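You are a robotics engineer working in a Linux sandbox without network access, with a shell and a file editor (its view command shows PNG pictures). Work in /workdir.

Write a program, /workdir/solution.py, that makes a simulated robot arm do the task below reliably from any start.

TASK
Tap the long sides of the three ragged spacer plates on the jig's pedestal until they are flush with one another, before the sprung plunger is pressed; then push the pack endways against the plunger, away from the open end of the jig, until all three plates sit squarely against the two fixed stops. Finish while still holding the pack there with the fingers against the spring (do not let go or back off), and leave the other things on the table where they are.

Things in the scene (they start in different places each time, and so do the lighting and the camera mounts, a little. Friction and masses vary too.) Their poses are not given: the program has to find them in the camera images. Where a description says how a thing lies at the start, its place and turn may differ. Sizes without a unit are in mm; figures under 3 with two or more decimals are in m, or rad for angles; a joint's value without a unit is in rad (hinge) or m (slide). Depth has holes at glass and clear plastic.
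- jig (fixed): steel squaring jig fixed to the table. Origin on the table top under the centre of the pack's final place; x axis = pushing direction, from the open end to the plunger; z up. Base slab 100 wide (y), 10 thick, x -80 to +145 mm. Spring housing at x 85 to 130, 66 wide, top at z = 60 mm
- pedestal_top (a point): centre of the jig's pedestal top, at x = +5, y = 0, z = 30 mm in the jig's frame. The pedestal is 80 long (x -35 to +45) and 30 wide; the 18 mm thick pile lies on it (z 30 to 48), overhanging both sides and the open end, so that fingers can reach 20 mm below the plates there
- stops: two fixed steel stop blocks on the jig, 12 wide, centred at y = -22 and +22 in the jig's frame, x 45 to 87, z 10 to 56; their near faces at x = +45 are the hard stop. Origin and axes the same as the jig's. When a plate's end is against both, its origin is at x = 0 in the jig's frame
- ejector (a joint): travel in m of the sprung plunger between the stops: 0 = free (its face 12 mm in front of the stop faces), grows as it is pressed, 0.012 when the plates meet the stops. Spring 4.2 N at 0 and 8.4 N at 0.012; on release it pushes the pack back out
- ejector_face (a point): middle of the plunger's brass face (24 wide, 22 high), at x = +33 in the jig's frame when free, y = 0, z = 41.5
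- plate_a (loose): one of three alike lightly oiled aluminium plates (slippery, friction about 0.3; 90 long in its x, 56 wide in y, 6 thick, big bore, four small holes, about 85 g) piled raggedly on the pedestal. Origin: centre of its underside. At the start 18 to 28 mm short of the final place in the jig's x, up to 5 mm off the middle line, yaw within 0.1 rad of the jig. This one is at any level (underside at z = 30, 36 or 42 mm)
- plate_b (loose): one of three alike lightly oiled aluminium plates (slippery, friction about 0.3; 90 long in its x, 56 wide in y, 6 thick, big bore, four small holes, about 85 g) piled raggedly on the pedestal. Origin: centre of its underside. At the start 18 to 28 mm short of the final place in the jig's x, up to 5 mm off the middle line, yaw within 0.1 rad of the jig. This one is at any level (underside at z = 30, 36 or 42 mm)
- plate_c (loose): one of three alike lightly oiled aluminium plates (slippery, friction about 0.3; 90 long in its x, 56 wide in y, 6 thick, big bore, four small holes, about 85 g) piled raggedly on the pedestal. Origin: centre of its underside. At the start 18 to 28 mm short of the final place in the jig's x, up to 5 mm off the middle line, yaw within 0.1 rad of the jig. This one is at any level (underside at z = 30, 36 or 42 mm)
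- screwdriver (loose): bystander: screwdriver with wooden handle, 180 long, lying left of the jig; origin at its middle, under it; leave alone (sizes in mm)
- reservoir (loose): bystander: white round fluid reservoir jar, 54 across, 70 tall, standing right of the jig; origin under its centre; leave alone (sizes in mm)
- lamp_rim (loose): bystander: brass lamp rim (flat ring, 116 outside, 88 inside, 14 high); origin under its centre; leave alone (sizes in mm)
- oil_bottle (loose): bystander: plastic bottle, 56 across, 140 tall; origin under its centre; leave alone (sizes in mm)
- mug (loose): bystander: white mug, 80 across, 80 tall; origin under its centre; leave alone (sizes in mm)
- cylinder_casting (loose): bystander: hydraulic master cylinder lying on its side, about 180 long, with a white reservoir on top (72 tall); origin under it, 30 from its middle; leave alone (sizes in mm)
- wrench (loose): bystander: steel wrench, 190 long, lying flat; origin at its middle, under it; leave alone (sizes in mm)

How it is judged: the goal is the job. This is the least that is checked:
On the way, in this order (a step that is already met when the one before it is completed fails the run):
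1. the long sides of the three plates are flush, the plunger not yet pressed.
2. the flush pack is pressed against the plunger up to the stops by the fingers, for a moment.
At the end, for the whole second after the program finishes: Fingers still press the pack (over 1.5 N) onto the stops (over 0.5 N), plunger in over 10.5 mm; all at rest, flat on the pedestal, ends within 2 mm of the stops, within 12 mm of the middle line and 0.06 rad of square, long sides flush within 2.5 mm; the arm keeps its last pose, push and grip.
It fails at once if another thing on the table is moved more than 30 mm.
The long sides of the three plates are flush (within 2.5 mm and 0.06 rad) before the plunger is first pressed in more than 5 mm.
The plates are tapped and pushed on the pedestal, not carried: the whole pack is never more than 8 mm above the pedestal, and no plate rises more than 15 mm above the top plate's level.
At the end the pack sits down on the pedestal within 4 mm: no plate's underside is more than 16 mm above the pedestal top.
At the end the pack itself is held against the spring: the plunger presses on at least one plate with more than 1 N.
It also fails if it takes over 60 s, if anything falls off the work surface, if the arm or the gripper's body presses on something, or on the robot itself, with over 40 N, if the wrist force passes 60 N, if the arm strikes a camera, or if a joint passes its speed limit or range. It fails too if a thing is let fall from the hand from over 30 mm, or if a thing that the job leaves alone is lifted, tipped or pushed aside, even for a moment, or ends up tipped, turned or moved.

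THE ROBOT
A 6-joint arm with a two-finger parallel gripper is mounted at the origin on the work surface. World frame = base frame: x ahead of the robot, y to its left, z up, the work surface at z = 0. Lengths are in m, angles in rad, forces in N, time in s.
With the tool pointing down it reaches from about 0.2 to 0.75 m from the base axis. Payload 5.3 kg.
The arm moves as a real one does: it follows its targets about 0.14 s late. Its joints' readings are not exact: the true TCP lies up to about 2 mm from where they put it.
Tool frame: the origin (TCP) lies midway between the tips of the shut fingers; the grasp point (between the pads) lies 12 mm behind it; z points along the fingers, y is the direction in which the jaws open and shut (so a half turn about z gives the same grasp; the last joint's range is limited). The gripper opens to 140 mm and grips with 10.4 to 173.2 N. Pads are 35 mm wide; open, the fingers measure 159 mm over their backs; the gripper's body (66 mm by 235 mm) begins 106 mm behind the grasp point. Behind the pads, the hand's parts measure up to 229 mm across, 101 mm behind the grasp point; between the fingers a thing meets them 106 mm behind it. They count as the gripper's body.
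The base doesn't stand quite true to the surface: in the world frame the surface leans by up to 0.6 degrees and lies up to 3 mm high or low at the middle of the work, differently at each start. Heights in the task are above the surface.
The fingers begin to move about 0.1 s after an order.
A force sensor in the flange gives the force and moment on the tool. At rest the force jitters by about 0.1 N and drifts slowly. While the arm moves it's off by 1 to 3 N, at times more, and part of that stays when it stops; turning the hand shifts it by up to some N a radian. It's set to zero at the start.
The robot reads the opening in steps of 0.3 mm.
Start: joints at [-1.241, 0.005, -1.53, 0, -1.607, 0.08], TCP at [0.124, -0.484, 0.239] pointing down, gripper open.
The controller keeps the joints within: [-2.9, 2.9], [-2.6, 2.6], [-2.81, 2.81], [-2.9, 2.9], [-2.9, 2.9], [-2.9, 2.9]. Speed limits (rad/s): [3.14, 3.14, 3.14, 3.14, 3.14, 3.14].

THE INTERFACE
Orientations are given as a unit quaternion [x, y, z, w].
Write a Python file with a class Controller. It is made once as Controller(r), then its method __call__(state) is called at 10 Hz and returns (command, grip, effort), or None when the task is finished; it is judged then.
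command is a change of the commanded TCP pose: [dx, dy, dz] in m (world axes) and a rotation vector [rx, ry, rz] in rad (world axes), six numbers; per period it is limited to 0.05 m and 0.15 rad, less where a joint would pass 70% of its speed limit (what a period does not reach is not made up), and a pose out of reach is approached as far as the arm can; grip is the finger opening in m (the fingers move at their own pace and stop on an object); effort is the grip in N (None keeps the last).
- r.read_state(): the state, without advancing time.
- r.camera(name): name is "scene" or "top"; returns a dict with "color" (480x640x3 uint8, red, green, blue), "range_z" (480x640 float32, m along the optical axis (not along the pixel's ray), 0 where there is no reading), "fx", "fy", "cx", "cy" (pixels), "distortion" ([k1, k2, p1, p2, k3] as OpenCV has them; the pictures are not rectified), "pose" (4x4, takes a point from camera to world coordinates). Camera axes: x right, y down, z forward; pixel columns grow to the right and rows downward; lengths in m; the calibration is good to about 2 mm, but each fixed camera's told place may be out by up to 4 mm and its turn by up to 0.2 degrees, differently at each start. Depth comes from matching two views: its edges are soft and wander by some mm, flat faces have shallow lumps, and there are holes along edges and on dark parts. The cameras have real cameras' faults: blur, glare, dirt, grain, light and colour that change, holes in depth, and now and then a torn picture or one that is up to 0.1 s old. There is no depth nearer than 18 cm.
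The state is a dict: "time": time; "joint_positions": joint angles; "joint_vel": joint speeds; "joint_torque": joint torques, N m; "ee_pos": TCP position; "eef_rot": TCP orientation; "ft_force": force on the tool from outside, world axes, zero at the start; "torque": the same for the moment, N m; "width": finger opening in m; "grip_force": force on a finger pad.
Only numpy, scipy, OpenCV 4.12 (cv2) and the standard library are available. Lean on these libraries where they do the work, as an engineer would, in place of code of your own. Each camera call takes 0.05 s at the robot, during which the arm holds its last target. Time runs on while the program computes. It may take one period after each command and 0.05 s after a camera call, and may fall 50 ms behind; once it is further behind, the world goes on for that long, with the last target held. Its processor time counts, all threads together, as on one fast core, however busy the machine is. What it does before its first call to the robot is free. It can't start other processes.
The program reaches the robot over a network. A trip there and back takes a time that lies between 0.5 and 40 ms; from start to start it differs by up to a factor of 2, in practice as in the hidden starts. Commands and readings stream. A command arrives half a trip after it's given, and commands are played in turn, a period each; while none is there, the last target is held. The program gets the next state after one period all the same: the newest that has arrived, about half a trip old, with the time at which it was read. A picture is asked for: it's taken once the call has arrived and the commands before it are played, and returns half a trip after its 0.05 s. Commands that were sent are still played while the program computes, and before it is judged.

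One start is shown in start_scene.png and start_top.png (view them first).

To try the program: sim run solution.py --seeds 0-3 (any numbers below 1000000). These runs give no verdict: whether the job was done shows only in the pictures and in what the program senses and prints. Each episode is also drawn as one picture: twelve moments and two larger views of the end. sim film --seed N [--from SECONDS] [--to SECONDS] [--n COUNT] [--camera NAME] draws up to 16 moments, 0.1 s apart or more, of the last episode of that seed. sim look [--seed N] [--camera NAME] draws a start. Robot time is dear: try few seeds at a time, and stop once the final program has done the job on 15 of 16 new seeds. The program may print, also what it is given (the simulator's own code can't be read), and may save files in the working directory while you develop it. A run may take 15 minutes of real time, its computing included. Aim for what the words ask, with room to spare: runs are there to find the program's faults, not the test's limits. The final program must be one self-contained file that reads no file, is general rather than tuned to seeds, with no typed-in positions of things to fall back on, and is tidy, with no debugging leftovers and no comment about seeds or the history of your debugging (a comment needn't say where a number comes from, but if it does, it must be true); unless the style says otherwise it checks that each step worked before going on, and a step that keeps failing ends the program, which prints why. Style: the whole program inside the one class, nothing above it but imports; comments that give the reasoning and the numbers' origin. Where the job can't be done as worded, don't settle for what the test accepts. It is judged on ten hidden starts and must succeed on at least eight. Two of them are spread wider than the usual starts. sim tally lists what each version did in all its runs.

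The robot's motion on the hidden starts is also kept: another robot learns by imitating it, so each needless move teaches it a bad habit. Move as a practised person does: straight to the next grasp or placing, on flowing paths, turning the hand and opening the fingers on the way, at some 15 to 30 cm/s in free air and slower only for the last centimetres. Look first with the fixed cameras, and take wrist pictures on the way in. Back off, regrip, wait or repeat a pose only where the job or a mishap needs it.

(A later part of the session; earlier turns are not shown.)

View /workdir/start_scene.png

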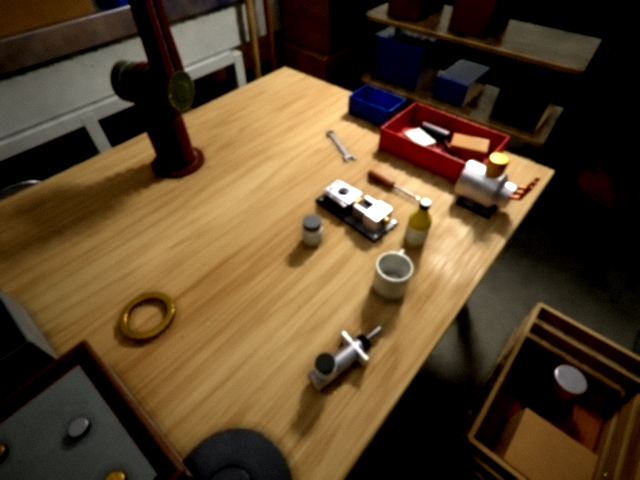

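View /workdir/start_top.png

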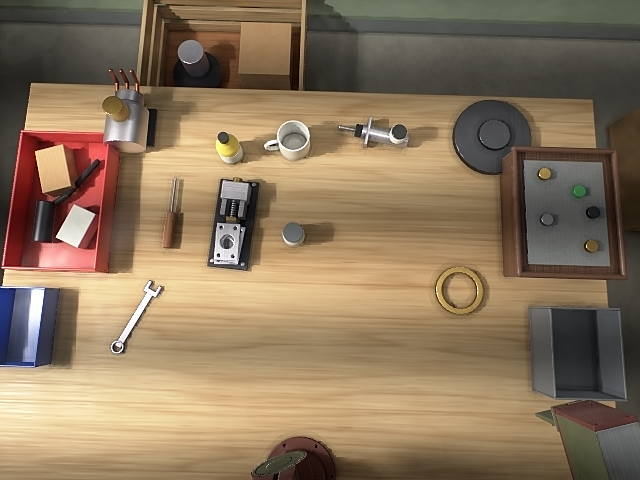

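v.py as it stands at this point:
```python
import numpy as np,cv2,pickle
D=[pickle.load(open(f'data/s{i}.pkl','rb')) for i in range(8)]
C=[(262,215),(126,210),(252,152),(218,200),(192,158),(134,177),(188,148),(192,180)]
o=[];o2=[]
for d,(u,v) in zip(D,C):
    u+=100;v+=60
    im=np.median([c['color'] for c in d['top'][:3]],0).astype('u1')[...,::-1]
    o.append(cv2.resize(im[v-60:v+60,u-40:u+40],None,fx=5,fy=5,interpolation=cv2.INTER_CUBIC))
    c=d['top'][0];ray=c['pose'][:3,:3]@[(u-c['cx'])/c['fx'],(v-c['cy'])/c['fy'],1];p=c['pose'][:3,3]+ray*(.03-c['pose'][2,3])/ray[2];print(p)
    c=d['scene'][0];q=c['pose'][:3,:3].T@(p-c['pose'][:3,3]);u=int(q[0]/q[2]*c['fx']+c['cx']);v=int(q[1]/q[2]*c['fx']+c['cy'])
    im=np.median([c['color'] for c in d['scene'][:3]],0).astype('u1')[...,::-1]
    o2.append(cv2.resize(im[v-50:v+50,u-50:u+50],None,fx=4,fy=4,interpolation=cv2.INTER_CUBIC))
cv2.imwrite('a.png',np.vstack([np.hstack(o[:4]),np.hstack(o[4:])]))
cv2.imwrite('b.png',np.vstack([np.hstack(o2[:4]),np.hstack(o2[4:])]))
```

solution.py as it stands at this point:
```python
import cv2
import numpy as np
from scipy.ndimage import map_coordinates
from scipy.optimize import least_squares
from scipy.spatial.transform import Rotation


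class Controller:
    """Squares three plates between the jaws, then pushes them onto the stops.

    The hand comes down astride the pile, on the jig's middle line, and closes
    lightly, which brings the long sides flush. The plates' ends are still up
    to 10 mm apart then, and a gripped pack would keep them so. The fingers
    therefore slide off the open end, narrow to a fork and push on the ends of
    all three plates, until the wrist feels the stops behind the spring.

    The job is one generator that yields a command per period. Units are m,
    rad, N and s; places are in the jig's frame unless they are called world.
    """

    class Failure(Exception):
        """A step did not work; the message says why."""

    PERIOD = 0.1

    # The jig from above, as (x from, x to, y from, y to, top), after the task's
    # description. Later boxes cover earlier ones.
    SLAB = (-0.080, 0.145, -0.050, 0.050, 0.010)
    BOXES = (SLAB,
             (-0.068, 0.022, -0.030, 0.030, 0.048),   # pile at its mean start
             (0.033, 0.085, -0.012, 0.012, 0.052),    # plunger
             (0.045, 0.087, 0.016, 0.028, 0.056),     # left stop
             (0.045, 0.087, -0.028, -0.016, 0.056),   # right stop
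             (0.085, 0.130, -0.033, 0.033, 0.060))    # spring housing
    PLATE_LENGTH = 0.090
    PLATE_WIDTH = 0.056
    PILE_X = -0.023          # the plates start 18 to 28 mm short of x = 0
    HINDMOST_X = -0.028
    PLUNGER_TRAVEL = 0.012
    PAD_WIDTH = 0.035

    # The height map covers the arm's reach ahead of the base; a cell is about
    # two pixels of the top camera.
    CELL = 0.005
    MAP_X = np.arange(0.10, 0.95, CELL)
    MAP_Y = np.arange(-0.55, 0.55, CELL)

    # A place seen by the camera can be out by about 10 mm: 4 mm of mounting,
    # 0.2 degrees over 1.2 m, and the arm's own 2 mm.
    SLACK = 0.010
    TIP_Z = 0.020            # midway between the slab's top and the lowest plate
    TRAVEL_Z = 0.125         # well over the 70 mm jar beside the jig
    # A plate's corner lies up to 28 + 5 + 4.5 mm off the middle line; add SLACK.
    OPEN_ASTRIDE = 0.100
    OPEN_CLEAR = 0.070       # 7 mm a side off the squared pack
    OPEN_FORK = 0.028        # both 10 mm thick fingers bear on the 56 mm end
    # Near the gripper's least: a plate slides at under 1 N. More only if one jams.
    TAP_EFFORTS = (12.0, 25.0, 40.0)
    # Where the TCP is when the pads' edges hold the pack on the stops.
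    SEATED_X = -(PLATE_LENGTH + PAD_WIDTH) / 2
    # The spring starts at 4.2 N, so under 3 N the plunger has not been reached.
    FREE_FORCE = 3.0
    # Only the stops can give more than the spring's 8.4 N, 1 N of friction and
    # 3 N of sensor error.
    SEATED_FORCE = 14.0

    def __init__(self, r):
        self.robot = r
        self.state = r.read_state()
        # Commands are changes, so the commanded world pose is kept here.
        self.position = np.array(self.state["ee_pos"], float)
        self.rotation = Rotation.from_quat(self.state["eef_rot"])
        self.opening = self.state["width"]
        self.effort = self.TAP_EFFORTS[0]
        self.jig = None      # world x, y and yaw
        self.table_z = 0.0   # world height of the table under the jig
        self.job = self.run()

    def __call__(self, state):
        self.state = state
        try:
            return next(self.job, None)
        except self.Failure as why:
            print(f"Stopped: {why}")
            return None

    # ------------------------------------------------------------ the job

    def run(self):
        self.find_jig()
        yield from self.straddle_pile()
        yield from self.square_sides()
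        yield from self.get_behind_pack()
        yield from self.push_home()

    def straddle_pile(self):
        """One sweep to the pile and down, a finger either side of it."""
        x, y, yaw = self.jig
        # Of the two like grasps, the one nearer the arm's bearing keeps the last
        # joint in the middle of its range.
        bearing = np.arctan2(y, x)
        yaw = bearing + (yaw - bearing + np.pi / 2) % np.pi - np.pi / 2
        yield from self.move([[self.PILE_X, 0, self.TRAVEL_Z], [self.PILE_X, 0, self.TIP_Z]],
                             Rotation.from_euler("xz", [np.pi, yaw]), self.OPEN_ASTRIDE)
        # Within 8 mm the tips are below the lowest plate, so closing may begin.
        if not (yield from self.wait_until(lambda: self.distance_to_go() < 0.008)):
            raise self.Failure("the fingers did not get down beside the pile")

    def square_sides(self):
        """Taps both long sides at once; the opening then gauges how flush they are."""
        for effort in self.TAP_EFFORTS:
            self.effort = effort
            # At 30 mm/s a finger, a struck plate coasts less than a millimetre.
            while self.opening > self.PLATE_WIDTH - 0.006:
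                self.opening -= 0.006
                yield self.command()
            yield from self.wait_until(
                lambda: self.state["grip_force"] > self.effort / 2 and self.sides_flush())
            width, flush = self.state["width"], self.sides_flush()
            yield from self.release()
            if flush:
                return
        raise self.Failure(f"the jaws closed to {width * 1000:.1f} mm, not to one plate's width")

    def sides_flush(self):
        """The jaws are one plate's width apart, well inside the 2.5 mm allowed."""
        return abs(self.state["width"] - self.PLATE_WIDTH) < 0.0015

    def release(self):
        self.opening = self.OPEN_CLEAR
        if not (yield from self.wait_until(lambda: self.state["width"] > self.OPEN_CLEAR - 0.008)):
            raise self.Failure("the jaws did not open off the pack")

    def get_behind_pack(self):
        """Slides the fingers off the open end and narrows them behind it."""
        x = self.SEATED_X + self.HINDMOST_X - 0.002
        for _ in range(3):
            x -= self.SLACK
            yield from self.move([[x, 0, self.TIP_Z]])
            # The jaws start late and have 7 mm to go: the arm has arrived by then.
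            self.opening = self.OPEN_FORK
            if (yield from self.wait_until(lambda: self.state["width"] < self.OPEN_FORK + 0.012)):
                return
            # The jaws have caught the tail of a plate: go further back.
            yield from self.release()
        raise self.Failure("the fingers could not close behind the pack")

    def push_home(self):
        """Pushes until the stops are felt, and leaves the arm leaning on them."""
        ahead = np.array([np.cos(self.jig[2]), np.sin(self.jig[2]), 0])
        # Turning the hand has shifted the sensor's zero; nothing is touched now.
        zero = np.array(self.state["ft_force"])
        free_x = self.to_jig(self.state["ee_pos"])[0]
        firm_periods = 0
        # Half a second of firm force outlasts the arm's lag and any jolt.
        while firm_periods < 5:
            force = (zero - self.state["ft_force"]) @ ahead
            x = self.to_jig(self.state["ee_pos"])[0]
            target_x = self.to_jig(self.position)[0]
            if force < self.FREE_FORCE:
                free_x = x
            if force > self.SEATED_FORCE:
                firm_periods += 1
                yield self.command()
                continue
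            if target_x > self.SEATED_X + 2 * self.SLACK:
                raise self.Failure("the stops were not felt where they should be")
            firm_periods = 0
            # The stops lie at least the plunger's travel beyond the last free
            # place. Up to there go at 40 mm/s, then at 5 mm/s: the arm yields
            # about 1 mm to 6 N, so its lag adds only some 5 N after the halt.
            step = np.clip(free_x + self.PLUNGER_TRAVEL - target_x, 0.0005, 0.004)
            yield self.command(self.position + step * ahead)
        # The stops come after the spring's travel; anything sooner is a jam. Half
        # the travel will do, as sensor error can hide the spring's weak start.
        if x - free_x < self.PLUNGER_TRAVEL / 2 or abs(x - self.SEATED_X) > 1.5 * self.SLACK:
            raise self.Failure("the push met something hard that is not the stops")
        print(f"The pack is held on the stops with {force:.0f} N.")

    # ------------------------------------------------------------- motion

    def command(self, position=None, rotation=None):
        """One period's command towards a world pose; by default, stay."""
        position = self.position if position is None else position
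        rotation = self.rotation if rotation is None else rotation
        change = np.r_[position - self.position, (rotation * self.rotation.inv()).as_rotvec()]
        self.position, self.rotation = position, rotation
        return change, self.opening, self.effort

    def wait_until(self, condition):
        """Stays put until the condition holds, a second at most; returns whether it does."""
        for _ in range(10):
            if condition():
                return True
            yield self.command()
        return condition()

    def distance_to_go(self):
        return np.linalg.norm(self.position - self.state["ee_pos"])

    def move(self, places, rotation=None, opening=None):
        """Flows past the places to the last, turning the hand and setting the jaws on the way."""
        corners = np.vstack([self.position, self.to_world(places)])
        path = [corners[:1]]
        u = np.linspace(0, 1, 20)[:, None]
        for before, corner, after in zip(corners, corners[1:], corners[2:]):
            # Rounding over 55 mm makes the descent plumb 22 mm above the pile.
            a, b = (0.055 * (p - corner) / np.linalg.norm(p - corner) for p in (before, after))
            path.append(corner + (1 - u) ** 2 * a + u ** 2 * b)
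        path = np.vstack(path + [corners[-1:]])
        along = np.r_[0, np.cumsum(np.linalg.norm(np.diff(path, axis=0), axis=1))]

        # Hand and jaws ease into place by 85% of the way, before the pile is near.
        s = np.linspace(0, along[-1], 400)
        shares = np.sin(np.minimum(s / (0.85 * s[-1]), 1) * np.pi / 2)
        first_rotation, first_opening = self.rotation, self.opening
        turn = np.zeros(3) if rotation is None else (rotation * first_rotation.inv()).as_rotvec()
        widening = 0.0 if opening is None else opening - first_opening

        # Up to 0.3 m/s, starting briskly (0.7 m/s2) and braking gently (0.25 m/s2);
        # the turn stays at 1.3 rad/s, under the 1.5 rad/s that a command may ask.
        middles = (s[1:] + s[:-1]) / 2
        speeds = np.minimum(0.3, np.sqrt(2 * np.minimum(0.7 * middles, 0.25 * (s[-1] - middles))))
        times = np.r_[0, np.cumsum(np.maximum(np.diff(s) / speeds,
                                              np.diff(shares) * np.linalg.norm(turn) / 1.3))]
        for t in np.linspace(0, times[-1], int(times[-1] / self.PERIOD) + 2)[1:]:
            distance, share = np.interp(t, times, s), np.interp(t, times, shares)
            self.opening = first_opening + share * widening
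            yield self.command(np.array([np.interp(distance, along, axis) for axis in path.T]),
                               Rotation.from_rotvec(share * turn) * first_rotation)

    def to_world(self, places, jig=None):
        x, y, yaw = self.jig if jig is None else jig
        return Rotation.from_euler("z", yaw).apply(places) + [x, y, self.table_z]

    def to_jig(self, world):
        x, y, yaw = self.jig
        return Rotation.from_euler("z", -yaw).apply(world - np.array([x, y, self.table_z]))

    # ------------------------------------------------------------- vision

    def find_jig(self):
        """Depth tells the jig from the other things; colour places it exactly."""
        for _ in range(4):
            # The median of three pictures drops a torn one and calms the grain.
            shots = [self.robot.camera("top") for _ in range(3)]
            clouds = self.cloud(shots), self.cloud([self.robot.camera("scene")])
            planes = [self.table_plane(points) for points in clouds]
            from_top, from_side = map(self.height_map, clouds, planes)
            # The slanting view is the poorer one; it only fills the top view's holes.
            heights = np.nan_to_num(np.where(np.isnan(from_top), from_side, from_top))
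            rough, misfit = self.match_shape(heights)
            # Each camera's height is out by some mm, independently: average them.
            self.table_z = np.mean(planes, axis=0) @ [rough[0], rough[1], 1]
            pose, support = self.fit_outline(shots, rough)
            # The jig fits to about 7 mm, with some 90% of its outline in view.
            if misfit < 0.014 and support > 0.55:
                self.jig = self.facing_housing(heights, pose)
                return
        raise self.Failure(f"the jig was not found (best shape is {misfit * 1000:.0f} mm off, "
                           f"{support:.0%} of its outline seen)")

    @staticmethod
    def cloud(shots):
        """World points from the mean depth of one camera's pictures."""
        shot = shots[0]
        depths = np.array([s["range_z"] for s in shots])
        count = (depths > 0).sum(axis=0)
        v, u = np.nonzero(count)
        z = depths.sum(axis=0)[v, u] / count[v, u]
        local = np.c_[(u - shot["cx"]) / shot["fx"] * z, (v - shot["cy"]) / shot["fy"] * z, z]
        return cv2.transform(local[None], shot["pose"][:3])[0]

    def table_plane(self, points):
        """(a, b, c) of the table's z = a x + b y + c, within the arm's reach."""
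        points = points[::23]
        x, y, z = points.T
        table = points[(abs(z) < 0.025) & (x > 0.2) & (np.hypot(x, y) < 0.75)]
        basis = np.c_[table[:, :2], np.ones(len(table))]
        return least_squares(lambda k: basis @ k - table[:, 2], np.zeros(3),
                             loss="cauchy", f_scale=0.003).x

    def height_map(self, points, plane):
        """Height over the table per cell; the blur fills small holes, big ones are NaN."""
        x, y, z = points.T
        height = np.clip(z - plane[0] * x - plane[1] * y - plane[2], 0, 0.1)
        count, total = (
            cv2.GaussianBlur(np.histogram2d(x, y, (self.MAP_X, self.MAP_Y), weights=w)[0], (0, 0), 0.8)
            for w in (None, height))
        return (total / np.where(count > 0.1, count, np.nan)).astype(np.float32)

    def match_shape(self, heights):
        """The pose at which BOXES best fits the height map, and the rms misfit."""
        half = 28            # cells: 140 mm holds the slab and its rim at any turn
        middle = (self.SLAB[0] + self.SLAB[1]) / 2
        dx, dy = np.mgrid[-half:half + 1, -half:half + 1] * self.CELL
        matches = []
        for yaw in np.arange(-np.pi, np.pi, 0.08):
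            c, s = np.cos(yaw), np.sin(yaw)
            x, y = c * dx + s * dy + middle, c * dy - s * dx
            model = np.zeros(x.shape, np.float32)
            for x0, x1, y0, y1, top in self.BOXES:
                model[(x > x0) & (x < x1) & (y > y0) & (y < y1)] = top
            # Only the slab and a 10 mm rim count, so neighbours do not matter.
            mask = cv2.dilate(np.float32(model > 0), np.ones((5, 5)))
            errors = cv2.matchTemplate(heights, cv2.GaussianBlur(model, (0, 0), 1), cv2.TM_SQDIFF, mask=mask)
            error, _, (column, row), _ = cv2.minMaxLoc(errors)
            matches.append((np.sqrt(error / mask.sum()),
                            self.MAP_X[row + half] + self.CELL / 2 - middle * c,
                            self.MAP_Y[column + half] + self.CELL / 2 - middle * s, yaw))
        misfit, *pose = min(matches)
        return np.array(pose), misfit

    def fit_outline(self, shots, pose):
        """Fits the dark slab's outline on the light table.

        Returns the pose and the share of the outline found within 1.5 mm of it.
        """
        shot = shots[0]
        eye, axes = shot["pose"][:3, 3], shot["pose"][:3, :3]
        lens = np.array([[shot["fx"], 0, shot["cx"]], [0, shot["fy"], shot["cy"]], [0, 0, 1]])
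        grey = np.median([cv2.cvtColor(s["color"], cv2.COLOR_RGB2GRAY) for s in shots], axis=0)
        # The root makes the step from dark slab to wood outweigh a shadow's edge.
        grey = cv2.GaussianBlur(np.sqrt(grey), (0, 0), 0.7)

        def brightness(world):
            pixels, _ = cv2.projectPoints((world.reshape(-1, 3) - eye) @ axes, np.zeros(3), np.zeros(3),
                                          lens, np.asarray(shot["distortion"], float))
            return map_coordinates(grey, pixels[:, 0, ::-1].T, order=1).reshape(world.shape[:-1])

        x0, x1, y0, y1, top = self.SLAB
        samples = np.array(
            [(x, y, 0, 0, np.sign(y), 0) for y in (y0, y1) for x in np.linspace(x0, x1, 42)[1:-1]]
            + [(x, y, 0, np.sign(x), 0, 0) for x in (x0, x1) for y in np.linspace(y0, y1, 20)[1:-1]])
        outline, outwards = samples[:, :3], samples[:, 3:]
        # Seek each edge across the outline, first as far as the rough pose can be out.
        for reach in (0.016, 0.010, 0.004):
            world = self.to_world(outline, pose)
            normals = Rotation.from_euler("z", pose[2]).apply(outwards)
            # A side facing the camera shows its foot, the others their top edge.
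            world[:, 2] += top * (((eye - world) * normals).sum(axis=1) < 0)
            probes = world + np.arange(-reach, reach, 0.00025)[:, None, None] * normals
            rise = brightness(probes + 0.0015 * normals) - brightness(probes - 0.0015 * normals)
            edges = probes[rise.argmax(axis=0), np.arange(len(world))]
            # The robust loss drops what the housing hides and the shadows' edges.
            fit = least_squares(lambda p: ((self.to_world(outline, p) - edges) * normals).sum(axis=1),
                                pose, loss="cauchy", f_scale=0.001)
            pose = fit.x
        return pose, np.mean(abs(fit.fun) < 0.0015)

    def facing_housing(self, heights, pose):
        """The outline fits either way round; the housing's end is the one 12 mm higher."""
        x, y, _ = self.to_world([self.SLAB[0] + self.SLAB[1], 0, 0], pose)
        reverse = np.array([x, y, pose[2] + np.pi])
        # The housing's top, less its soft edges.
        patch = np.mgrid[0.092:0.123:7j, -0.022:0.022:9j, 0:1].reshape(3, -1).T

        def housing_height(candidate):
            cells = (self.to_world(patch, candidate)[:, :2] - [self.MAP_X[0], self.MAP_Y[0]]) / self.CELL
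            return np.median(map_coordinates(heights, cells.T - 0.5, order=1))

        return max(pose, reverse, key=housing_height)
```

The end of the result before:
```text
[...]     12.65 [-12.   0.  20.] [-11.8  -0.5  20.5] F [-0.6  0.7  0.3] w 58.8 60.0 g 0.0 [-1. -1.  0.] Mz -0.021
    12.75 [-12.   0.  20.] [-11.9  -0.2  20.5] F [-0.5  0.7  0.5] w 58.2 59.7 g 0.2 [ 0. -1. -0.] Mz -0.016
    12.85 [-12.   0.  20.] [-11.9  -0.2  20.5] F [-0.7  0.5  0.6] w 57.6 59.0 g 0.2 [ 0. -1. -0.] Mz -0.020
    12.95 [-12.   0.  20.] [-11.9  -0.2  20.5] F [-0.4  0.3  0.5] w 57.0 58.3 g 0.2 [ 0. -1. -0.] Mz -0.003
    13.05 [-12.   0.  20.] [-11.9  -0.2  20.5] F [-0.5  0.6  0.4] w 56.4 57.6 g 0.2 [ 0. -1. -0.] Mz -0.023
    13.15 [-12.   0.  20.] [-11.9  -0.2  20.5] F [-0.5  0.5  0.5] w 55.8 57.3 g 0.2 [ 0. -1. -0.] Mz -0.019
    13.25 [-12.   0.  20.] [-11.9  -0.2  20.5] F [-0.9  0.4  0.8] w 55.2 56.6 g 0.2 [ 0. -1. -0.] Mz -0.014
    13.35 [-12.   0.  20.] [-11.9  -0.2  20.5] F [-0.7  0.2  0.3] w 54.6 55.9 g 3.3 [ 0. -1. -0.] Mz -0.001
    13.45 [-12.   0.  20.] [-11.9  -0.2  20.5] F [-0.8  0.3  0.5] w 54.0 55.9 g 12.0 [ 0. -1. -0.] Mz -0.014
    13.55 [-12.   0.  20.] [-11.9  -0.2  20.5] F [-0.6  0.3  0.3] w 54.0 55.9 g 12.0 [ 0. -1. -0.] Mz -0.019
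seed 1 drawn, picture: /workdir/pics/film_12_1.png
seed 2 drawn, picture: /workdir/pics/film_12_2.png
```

```bash
cd /workdir; cat > ed.py <<'E'
s=open('solution.py').read()
def rep(a,b):
    global s
    assert s.count(a)==1,a
    s=s.replace(a,b)
rep("    TIP_Z = 0.020            # midway between the slab's top and the lowest plate\n","""    # The tips reach 6 mm below the lowest plate. That leaves 14 mm over the slab
    # for its bolt heads and for the arm's dip of up to 5 mm as it draws back.
    TIP_Z = 0.024
""")
rep("        # Within 8 mm the tips are below the lowest plate, so closing may begin.\n","        # The last 8 mm are done long before the closing jaws reach a plate.\n")
rep('''print(f"The pack is held on the stops with {force:.0f} N.")''','''print(f"The pack is held on the stops with {force:.0f} N, after {(x - free_x) * 1000:.1f} mm "
              f"against the spring, {(x - self.SEATED_X) * 1000:+.1f} mm from where they were seen.")''')
rep("            if flush:\n","            if flush:\n                print(f\"The long sides are flush: the pack is {width * 1000:.1f} mm wide.\")\n")
open('solution.py','w').write(s)
E
python3 ed.py; sim run solution.py --seeds 3-7
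cat > rect.py <<'E'
import pickle,numpy as np,glob,itertools,sys,cv2,os
from solution import Controller
class R:
    def __init__(s,d):s.d=d;s.it={k:itertools.cycle(d[k]) for k in('top','scene')}
    def read_state(s):return s.d['st']
    def camera(s,n):return next(s.it[n])
o=[]
for i in sys.argv[1:]:
    d=pickle.load(open(f'data/s{i}.pkl','rb'));c=Controller(R(d));c.find_jig();k=d['scene'][0]
    im=cv2.imread(max(glob.glob(f'pics/film_*_{i}.png'),key=os.path.getmtime))[675:,600:]
    X,Y=np.mgrid[.15:-.08:920j,.045:-.045:360j];Z=np.where(X<.04,.048,np.where(X<.085,.056,.06))
    q=(c.to_world(np.c_[X.ravel(),Y.ravel(),Z.ravel()])-k['pose'][:3,3])@k['pose'][:3,:3]
    uv=((q[:,:2]/q[:,2:]*k['fx']+[k['cx'],k['cy']]+.5)*600/640-.5).reshape(*X.shape,2).astype('f4')
    w=cv2.remap(im,uv,None,cv2.INTER_CUBIC)
    for y in(-28,0,28):w[::4,180+4*y]=(0,255,0)
    o.append(w)
cv2.imwrite('a.png',np.hstack(o))
E
python3 rect.py 3 4 5 6 7
```

View /workdir/a.png

```text
seed 3: ran (10.57 s, 0.23 s of it while the program computed)
  peaks (forces smoothed over 0.04 s; joint_speed as a share of its limit): {'wrist_N': 23.32, 'joint_speed': 0.25}
  printed:
    The long sides are flush: the pack is 57.3 mm wide.
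    The pack is held on the stops with 20 N, after 16.0 mm against the spring, -2.3 mm from where they were seen.
seed 4: ran (10.61 s, 0.26 s of it while the program computed)
  peaks (forces smoothed over 0.04 s; joint_speed as a share of its limit): {'wrist_N': 20.28, 'joint_speed': 0.24}
  printed:
    The long sides are flush: the pack is 56.2 mm wide.
    The pack is held on the stops with 17 N, after 15.7 mm against the spring, +2.0 mm from where they were seen.
seed 5: ran (10.01 s, 0.2 s of it while the program computed)
  peaks (forces smoothed over 0.04 s; joint_speed as a share of its limit): {'wrist_N': 17.81, 'joint_speed': 0.27}
  printed:
    The long sides are flush: the pack is 56.2 mm wide.
    The pack is held on the stops with 17 N, after 13.4 mm against the spring, -0.2 mm from where they were seen.
seed 6: ran (10.23 s, 0.22 s of it while the program computed)
  peaks (forces smoothed over 0.04 s; joint_speed as a share of its limit): {'wrist_N': 18.7, 'joint_speed': 0.23}
  printed:
    The long sides are flush: the pack is 56.6 mm wide.
    The pack is held on the stops with 17 N, after 13.7 mm against the spring, +0.3 mm from where they were seen.
seed 7: ran (10.18 s, 0.27 s of it while the program computed)
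  peaks (forces smoothed over 0.04 s; joint_speed as a share of its limit): {'wrist_N': 19.93, 'joint_speed': 0.25}
  printed:
    The long sides are flush: the pack is 57.3 mm wide.
    The pack is held on the stops with 17 N, after 15.1 mm against the spring, +0.3 mm from where they were seen.
seed 3 drawn, picture: /workdir/pics/film_17_3.png
seed 4 drawn, picture: /workdir/pics/film_17_4.png
seed 5 drawn, picture: /workdir/pics/film_17_5.png
seed 6 drawn, picture: /workdir/pics/film_17_6.png
seed 7 drawn, picture: /workdir/pics/film_17_7.png
5 run
```

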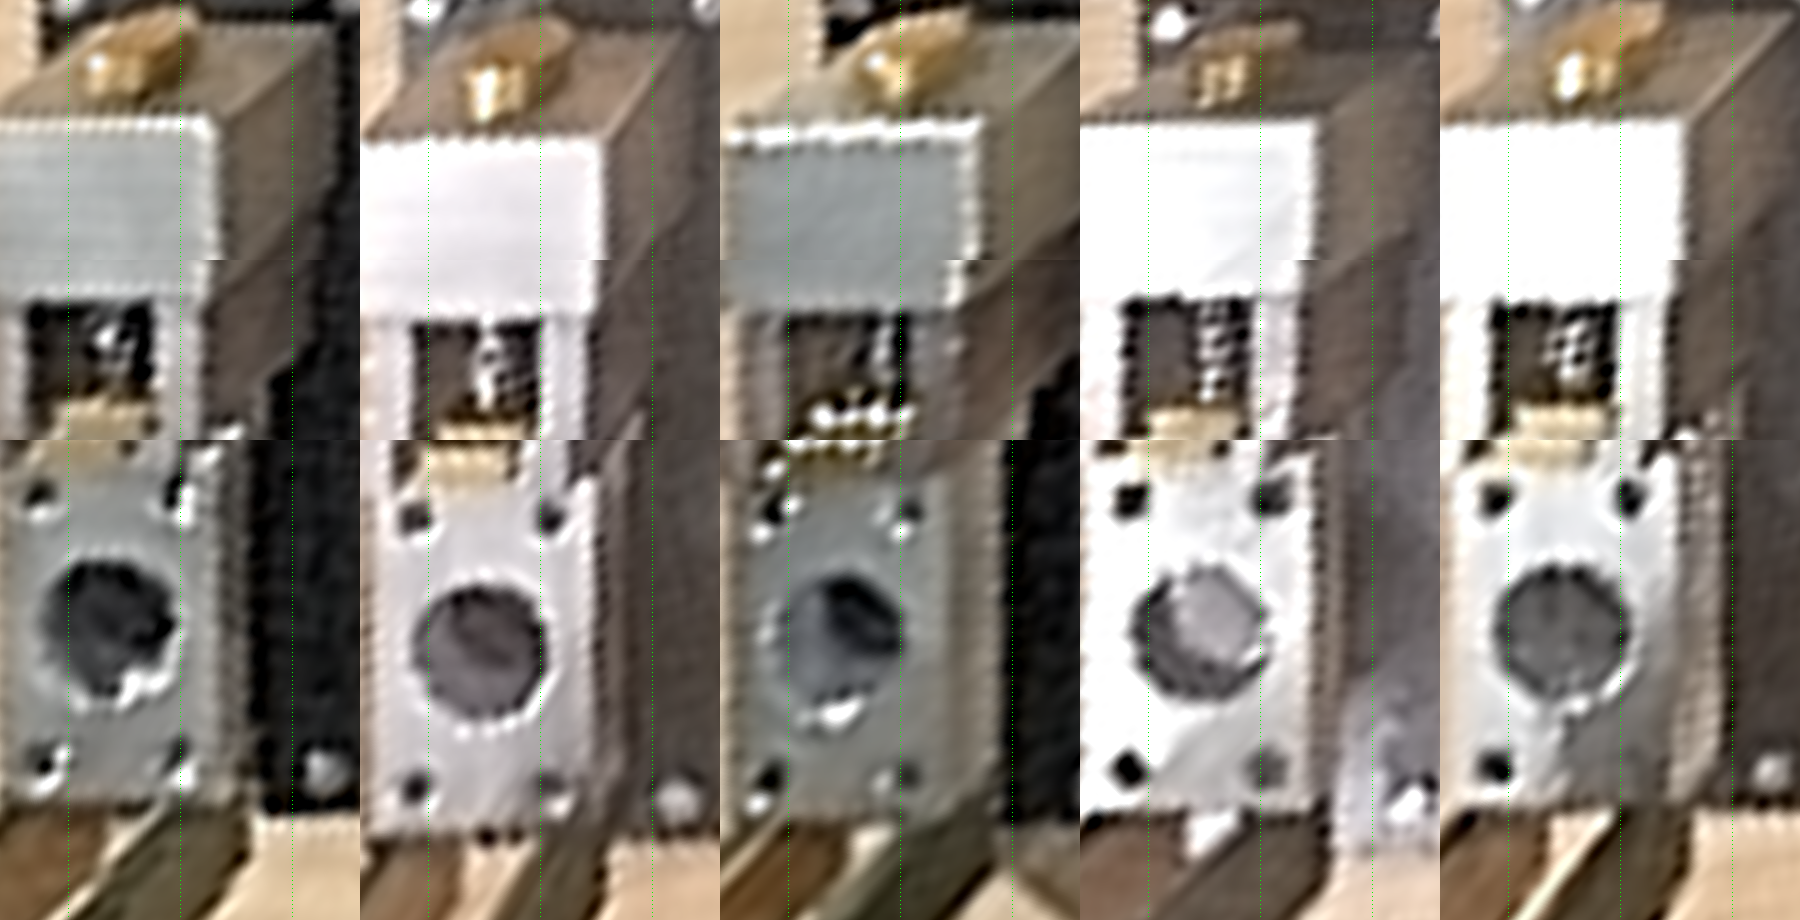

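```bash
cd /workdir; cat solution.py > dbg.py; cat >> dbg.py <<'E'

_B=Controller
class Controller(_B):
    def run(s):
        s.find_jig()
        yield from s.straddle_pile()
        def h(n,tag):
            L=[]
            for _ in range(n):
                yield s.command(); L.append('%.1f/%.0f'%(s.state['width']*1e3,s.state['grip_force']))
            print(tag,*L)
        while s.opening>.05:
            s.opening-=.006; yield s.command()
        print(s.state['width'])
        yield from h(6,'12N')
        s.effort=40
        yield from h(5,'40N')
        s.effort=12;s.opening=.062
        yield from h(2,'open')
        s.opening=.05
        yield from h(5,'retap')
E
sim run dbg.py --seeds 3,7,0
```

```text
seed 3: ran (7.67 s, 0.23 s of it while the program computed)
  peaks (forces smoothed over 0.04 s; joint_speed as a share of its limit): {'wrist_N': 2.09, 'joint_speed': 0.25}
  printed:
    0.057269999999999995
    12N 57.3/12 57.3/12 57.3/12 57.3/12 57.3/12 57.3/12
    40N 56.6/39 56.6/39 56.6/39 56.6/39 56.6/39
    open 56.9/12 60.7/0
    retap 61.8/0 56.9/12 56.9/12 56.9/12 56.9/12
seed 7: ran (7.98 s, 0.27 s of it while the program computed)
  peaks (forces smoothed over 0.04 s; joint_speed as a share of its limit): {'wrist_N': 2.63, 'joint_speed': 0.25}
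  printed:
    0.057269999999999995
    12N 57.3/12 57.3/12 57.3/12 57.3/12 57.3/12 57.3/12
    40N 56.6/39 56.6/39 56.6/39 56.6/39 56.6/39
    open 56.9/12 60.7/0
    retap 61.8/0 56.6/12 56.6/12 56.6/12 56.6/12
seed 0: ran (7.52 s, 0.38 s of it while the program computed)
  peaks (forces smoothed over 0.04 s; joint_speed as a share of its limit): {'wrist_N': 2.18, 'joint_speed': 0.23}
  printed:
    0.05658
    12N 56.6/12 56.6/12 56.6/12 56.6/12 56.6/12 56.6/12
    40N 56.2/40 56.2/40 56.2/40 56.2/40 56.2/40
    open 56.2/12 60.7/0
    retap 61.8/0 56.2/12 56.2/12 56.2/12 56.2/12
seed 0 drawn, picture: /workdir/pics/film_20_0.png
seed 3 drawn, picture: /workdir/pics/film_20_3.png
seed 7 drawn, picture: /workdir/pics/film_20_7.png
3 run
```

```bash
cd /workdir; cat solution.py > dbg.py; cat >> dbg.py <<'E'

_B=Controller
class Controller(_B):
    PILE_X=-.014;TIP_Z=.027
    def run(s):
        s.find_jig()
        yield from s.straddle_pile()
        def h(n,tag,dz=0):
            L=[]
            for _ in range(n):
                yield s.command(s.position-[0,0,dz]); L.append('%.1f/%.0f/z%.1f/F%.0f'%(s.state['width']*1e3,s.state['grip_force'],s.to_jig(s.state['ee_pos'])[2]*1e3,s.state['ft_force'][2]))
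            print(tag,*L)
        while s.opening>.05:
            s.opening-=.006; yield s.command()
        yield from h(3,'wipe',.002)
        yield from h(5,'hold')
        s.opening=.062
        yield from h(2,'open')
        s.opening=.05
        yield from h(3,'retap')
E
sim run dbg.py --seeds 3,7
```

```text
seed 3: ran (7.25 s, 0.32 s of it while the program computed)
  peaks (forces smoothed over 0.04 s; joint_speed as a share of its limit): {'wrist_N': 11.44, 'joint_speed': 0.25}
  printed:
    wipe 57.6/12/z27.5/F-0 57.3/12/z27.0/F10 55.9/12/z25.7/F10
    hold 55.9/12/z24.1/F10 55.9/12/z23.1/F10 55.9/12/z22.9/F10 55.9/12/z22.8/F10 55.9/12/z22.8/F10
    open 55.9/12/z22.8/F10 60.4/0/z22.0/F-2
    retap 61.8/0/z21.4/F-1 55.9/12/z21.2/F0 55.9/12/z21.2/F0
seed 7: ran (7.42 s, 0.21 s of it while the program computed)
  peaks (forces smoothed over 0.04 s; joint_speed as a share of its limit): {'wrist_N': 12.06, 'joint_speed': 0.24}
  printed:
    wipe 57.3/12/z27.5/F0 56.9/12/z27.1/F11 56.2/12/z25.9/F13
    hold 55.9/12/z24.3/F12 55.9/12/z23.4/F12 55.9/12/z23.2/F12 55.9/12/z23.2/F12 55.9/12/z23.2/F12
    open 55.9/12/z23.2/F12 60.7/0/z22.1/F-0
    retap 61.8/0/z21.4/F0 55.9/12/z21.3/F1 55.9/12/z21.3/F1
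seed 3 drawn, picture: /workdir/pics/film_22_3.png
seed 7 drawn, picture: /workdir/pics/film_22_7.png
2 run
```

```bash
cd /workdir; cat > ed.py <<'E'
s=open('solution.py').read()
def between(a,b,new):
    global s
    i=s.index(a);j=s.index(b,i);s=s[:i]+new+s[j:]
def rep(a,b):
    global s
    assert s.count(a)==1,a
    s=s.replace(a,b)
between("    # The tips reach 6 mm","    TRAVEL_Z","""    # The tips reach 7 mm below the lowest plate. That leaves 13 mm over the slab
    # for its bolt heads and for the arm's dip of up to 5 mm as it draws back.
    TIP_Z = 0.023
    TAP_Z = 0.027            # the tap begins here and wipes down to TIP_Z
""")
between("    # Near the gripper's least","    # Where the TCP","    EFFORT = 12.0            # near the gripper's least: a plate slides at under 1 N\n")
rep("        self.effort = self.TAP_EFFORTS[0]\n","")
rep("self.opening, self.effort","self.opening, self.EFFORT")
rep("[self.PILE_X, 0, self.TIP_Z]],","[self.PILE_X, 0, self.TAP_Z]],")
between("        for effort in self.TAP","            # At 30 mm/s","""        for attempt in range(3):
            if attempt:
                yield from self.move([[self.PILE_X, 0, self.TAP_Z]])
""")
rep("""            yield from self.wait_until(
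                lambda: self.state["grip_force"] > self.effort / 2""","""            # Friction can wedge a skewed plate between opposite edges of the pads,
            # and squeezing harder does not free it. Wiping down the sides spends
            # that friction, so the plate turns square, and it keeps the pile down.
            for z in np.linspace(self.TAP_Z, self.TIP_Z, 3)[1:]:
                yield self.command(self.to_world([self.PILE_X, 0, z]))
            yield from self.wait_until(
                lambda: self.state["grip_force"] > self.EFFORT / 2""")
rep("apart, well inside the 2.5 mm allowed.","apart, to two steps of their reading.")
rep("self.PLATE_WIDTH) < 0.0015","self.PLATE_WIDTH) < 0.0006")
open('solution.py','w').write(s)
E
python3 ed.py; sim run solution.py --seeds 100-105
cat > ends.py <<'E'
import cv2,glob,os,sys,numpy as np
o=[]
for i in sys.argv[1:]:
    a=cv2.imread(max(glob.glob(f'pics/film_*_{i}.png'),key=os.path.getmtime))[675:,600:]
    w=cv2.resize(a[140:310,210:410],None,fx=3,fy=3,interpolation=cv2.INTER_CUBIC);cv2.putText(w,i,(5,25),0,.8,(0,0,255),2);o.append(w)
while len(o)%3:o.append(o[0]*0)
cv2.imwrite('a.png',np.vstack([np.hstack(o[k:k+3]) for k in range(0,len(o),3)]))
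E
python3 ends.py 100 101 102 103 104 105
```

View /workdir/a.png

```text
seed 100: ran (10.08 s, 0.24 s of it while the program computed)
  peaks (forces smoothed over 0.04 s; joint_speed as a share of its limit): {'wrist_N': 19.21, 'joint_speed': 0.23}
  printed:
    The long sides are flush: the pack is 55.9 mm wide.
    The pack is held on the stops with 16 N, after 13.1 mm against the spring, -0.8 mm from where they were seen.
seed 101: ran (10.12 s, 0.22 s of it while the program computed)
  peaks (forces smoothed over 0.04 s; joint_speed as a share of its limit): {'wrist_N': 18.66, 'joint_speed': 0.23}
  printed:
    The long sides are flush: the pack is 55.9 mm wide.
    The pack is held on the stops with 17 N, after 14.7 mm against the spring, -2.9 mm from where they were seen.
seed 102: ran (9.84 s, 0.18 s of it while the program computed)
  peaks (forces smoothed over 0.04 s; joint_speed as a share of its limit): {'wrist_N': 20.3, 'joint_speed': 0.26}
  printed:
    The long sides are flush: the pack is 56.6 mm wide.
    The pack is held on the stops with 17 N, after 12.6 mm against the spring, -2.9 mm from where they were seen.
seed 103: ran (10.25 s, 0.12 s of it while the program computed)
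  peaks (forces smoothed over 0.04 s; joint_speed as a share of its limit): {'wrist_N': 19.7, 'joint_speed': 0.2}
  printed:
    The long sides are flush: the pack is 55.9 mm wide.
    The pack is held on the stops with 18 N, after 15.4 mm against the spring, -3.8 mm from where they were seen.
seed 104: ran (11.04 s, 0.19 s of it while the program computed)
  peaks (forces smoothed over 0.04 s; joint_speed as a share of its limit): {'wrist_N': 20.28, 'joint_speed': 0.24}
  printed:
    The long sides are flush: the pack is 55.9 mm wide.
    The pack is held on the stops with 18 N, after 14.0 mm against the spring, +3.5 mm from where they were seen.
seed 105: ran (10.88 s, 0.2 s of it while the program computed)
  peaks (forces smoothed over 0.04 s; joint_speed as a share of its limit): {'wrist_N': 18.51, 'joint_speed': 0.23}
  printed:
    The long sides are flush: the pack is 56.2 mm wide.
    The pack is held on the stops with 17 N, after 15.2 mm against the spring, -7.0 mm from where they were seen.
seed 100 drawn, picture: /workdir/pics/film_28_100.png
seed 101 drawn, picture: /workdir/pics/film_28_101.png
seed 102 drawn, picture: /workdir/pics/film_28_102.png
seed 103 drawn, picture: /workdir/pics/film_28_103.png
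seed 104 drawn, picture: /workdir/pics/film_28_104.png
seed 105 drawn, picture: /workdir/pics/film_28_105.png
6 run
```

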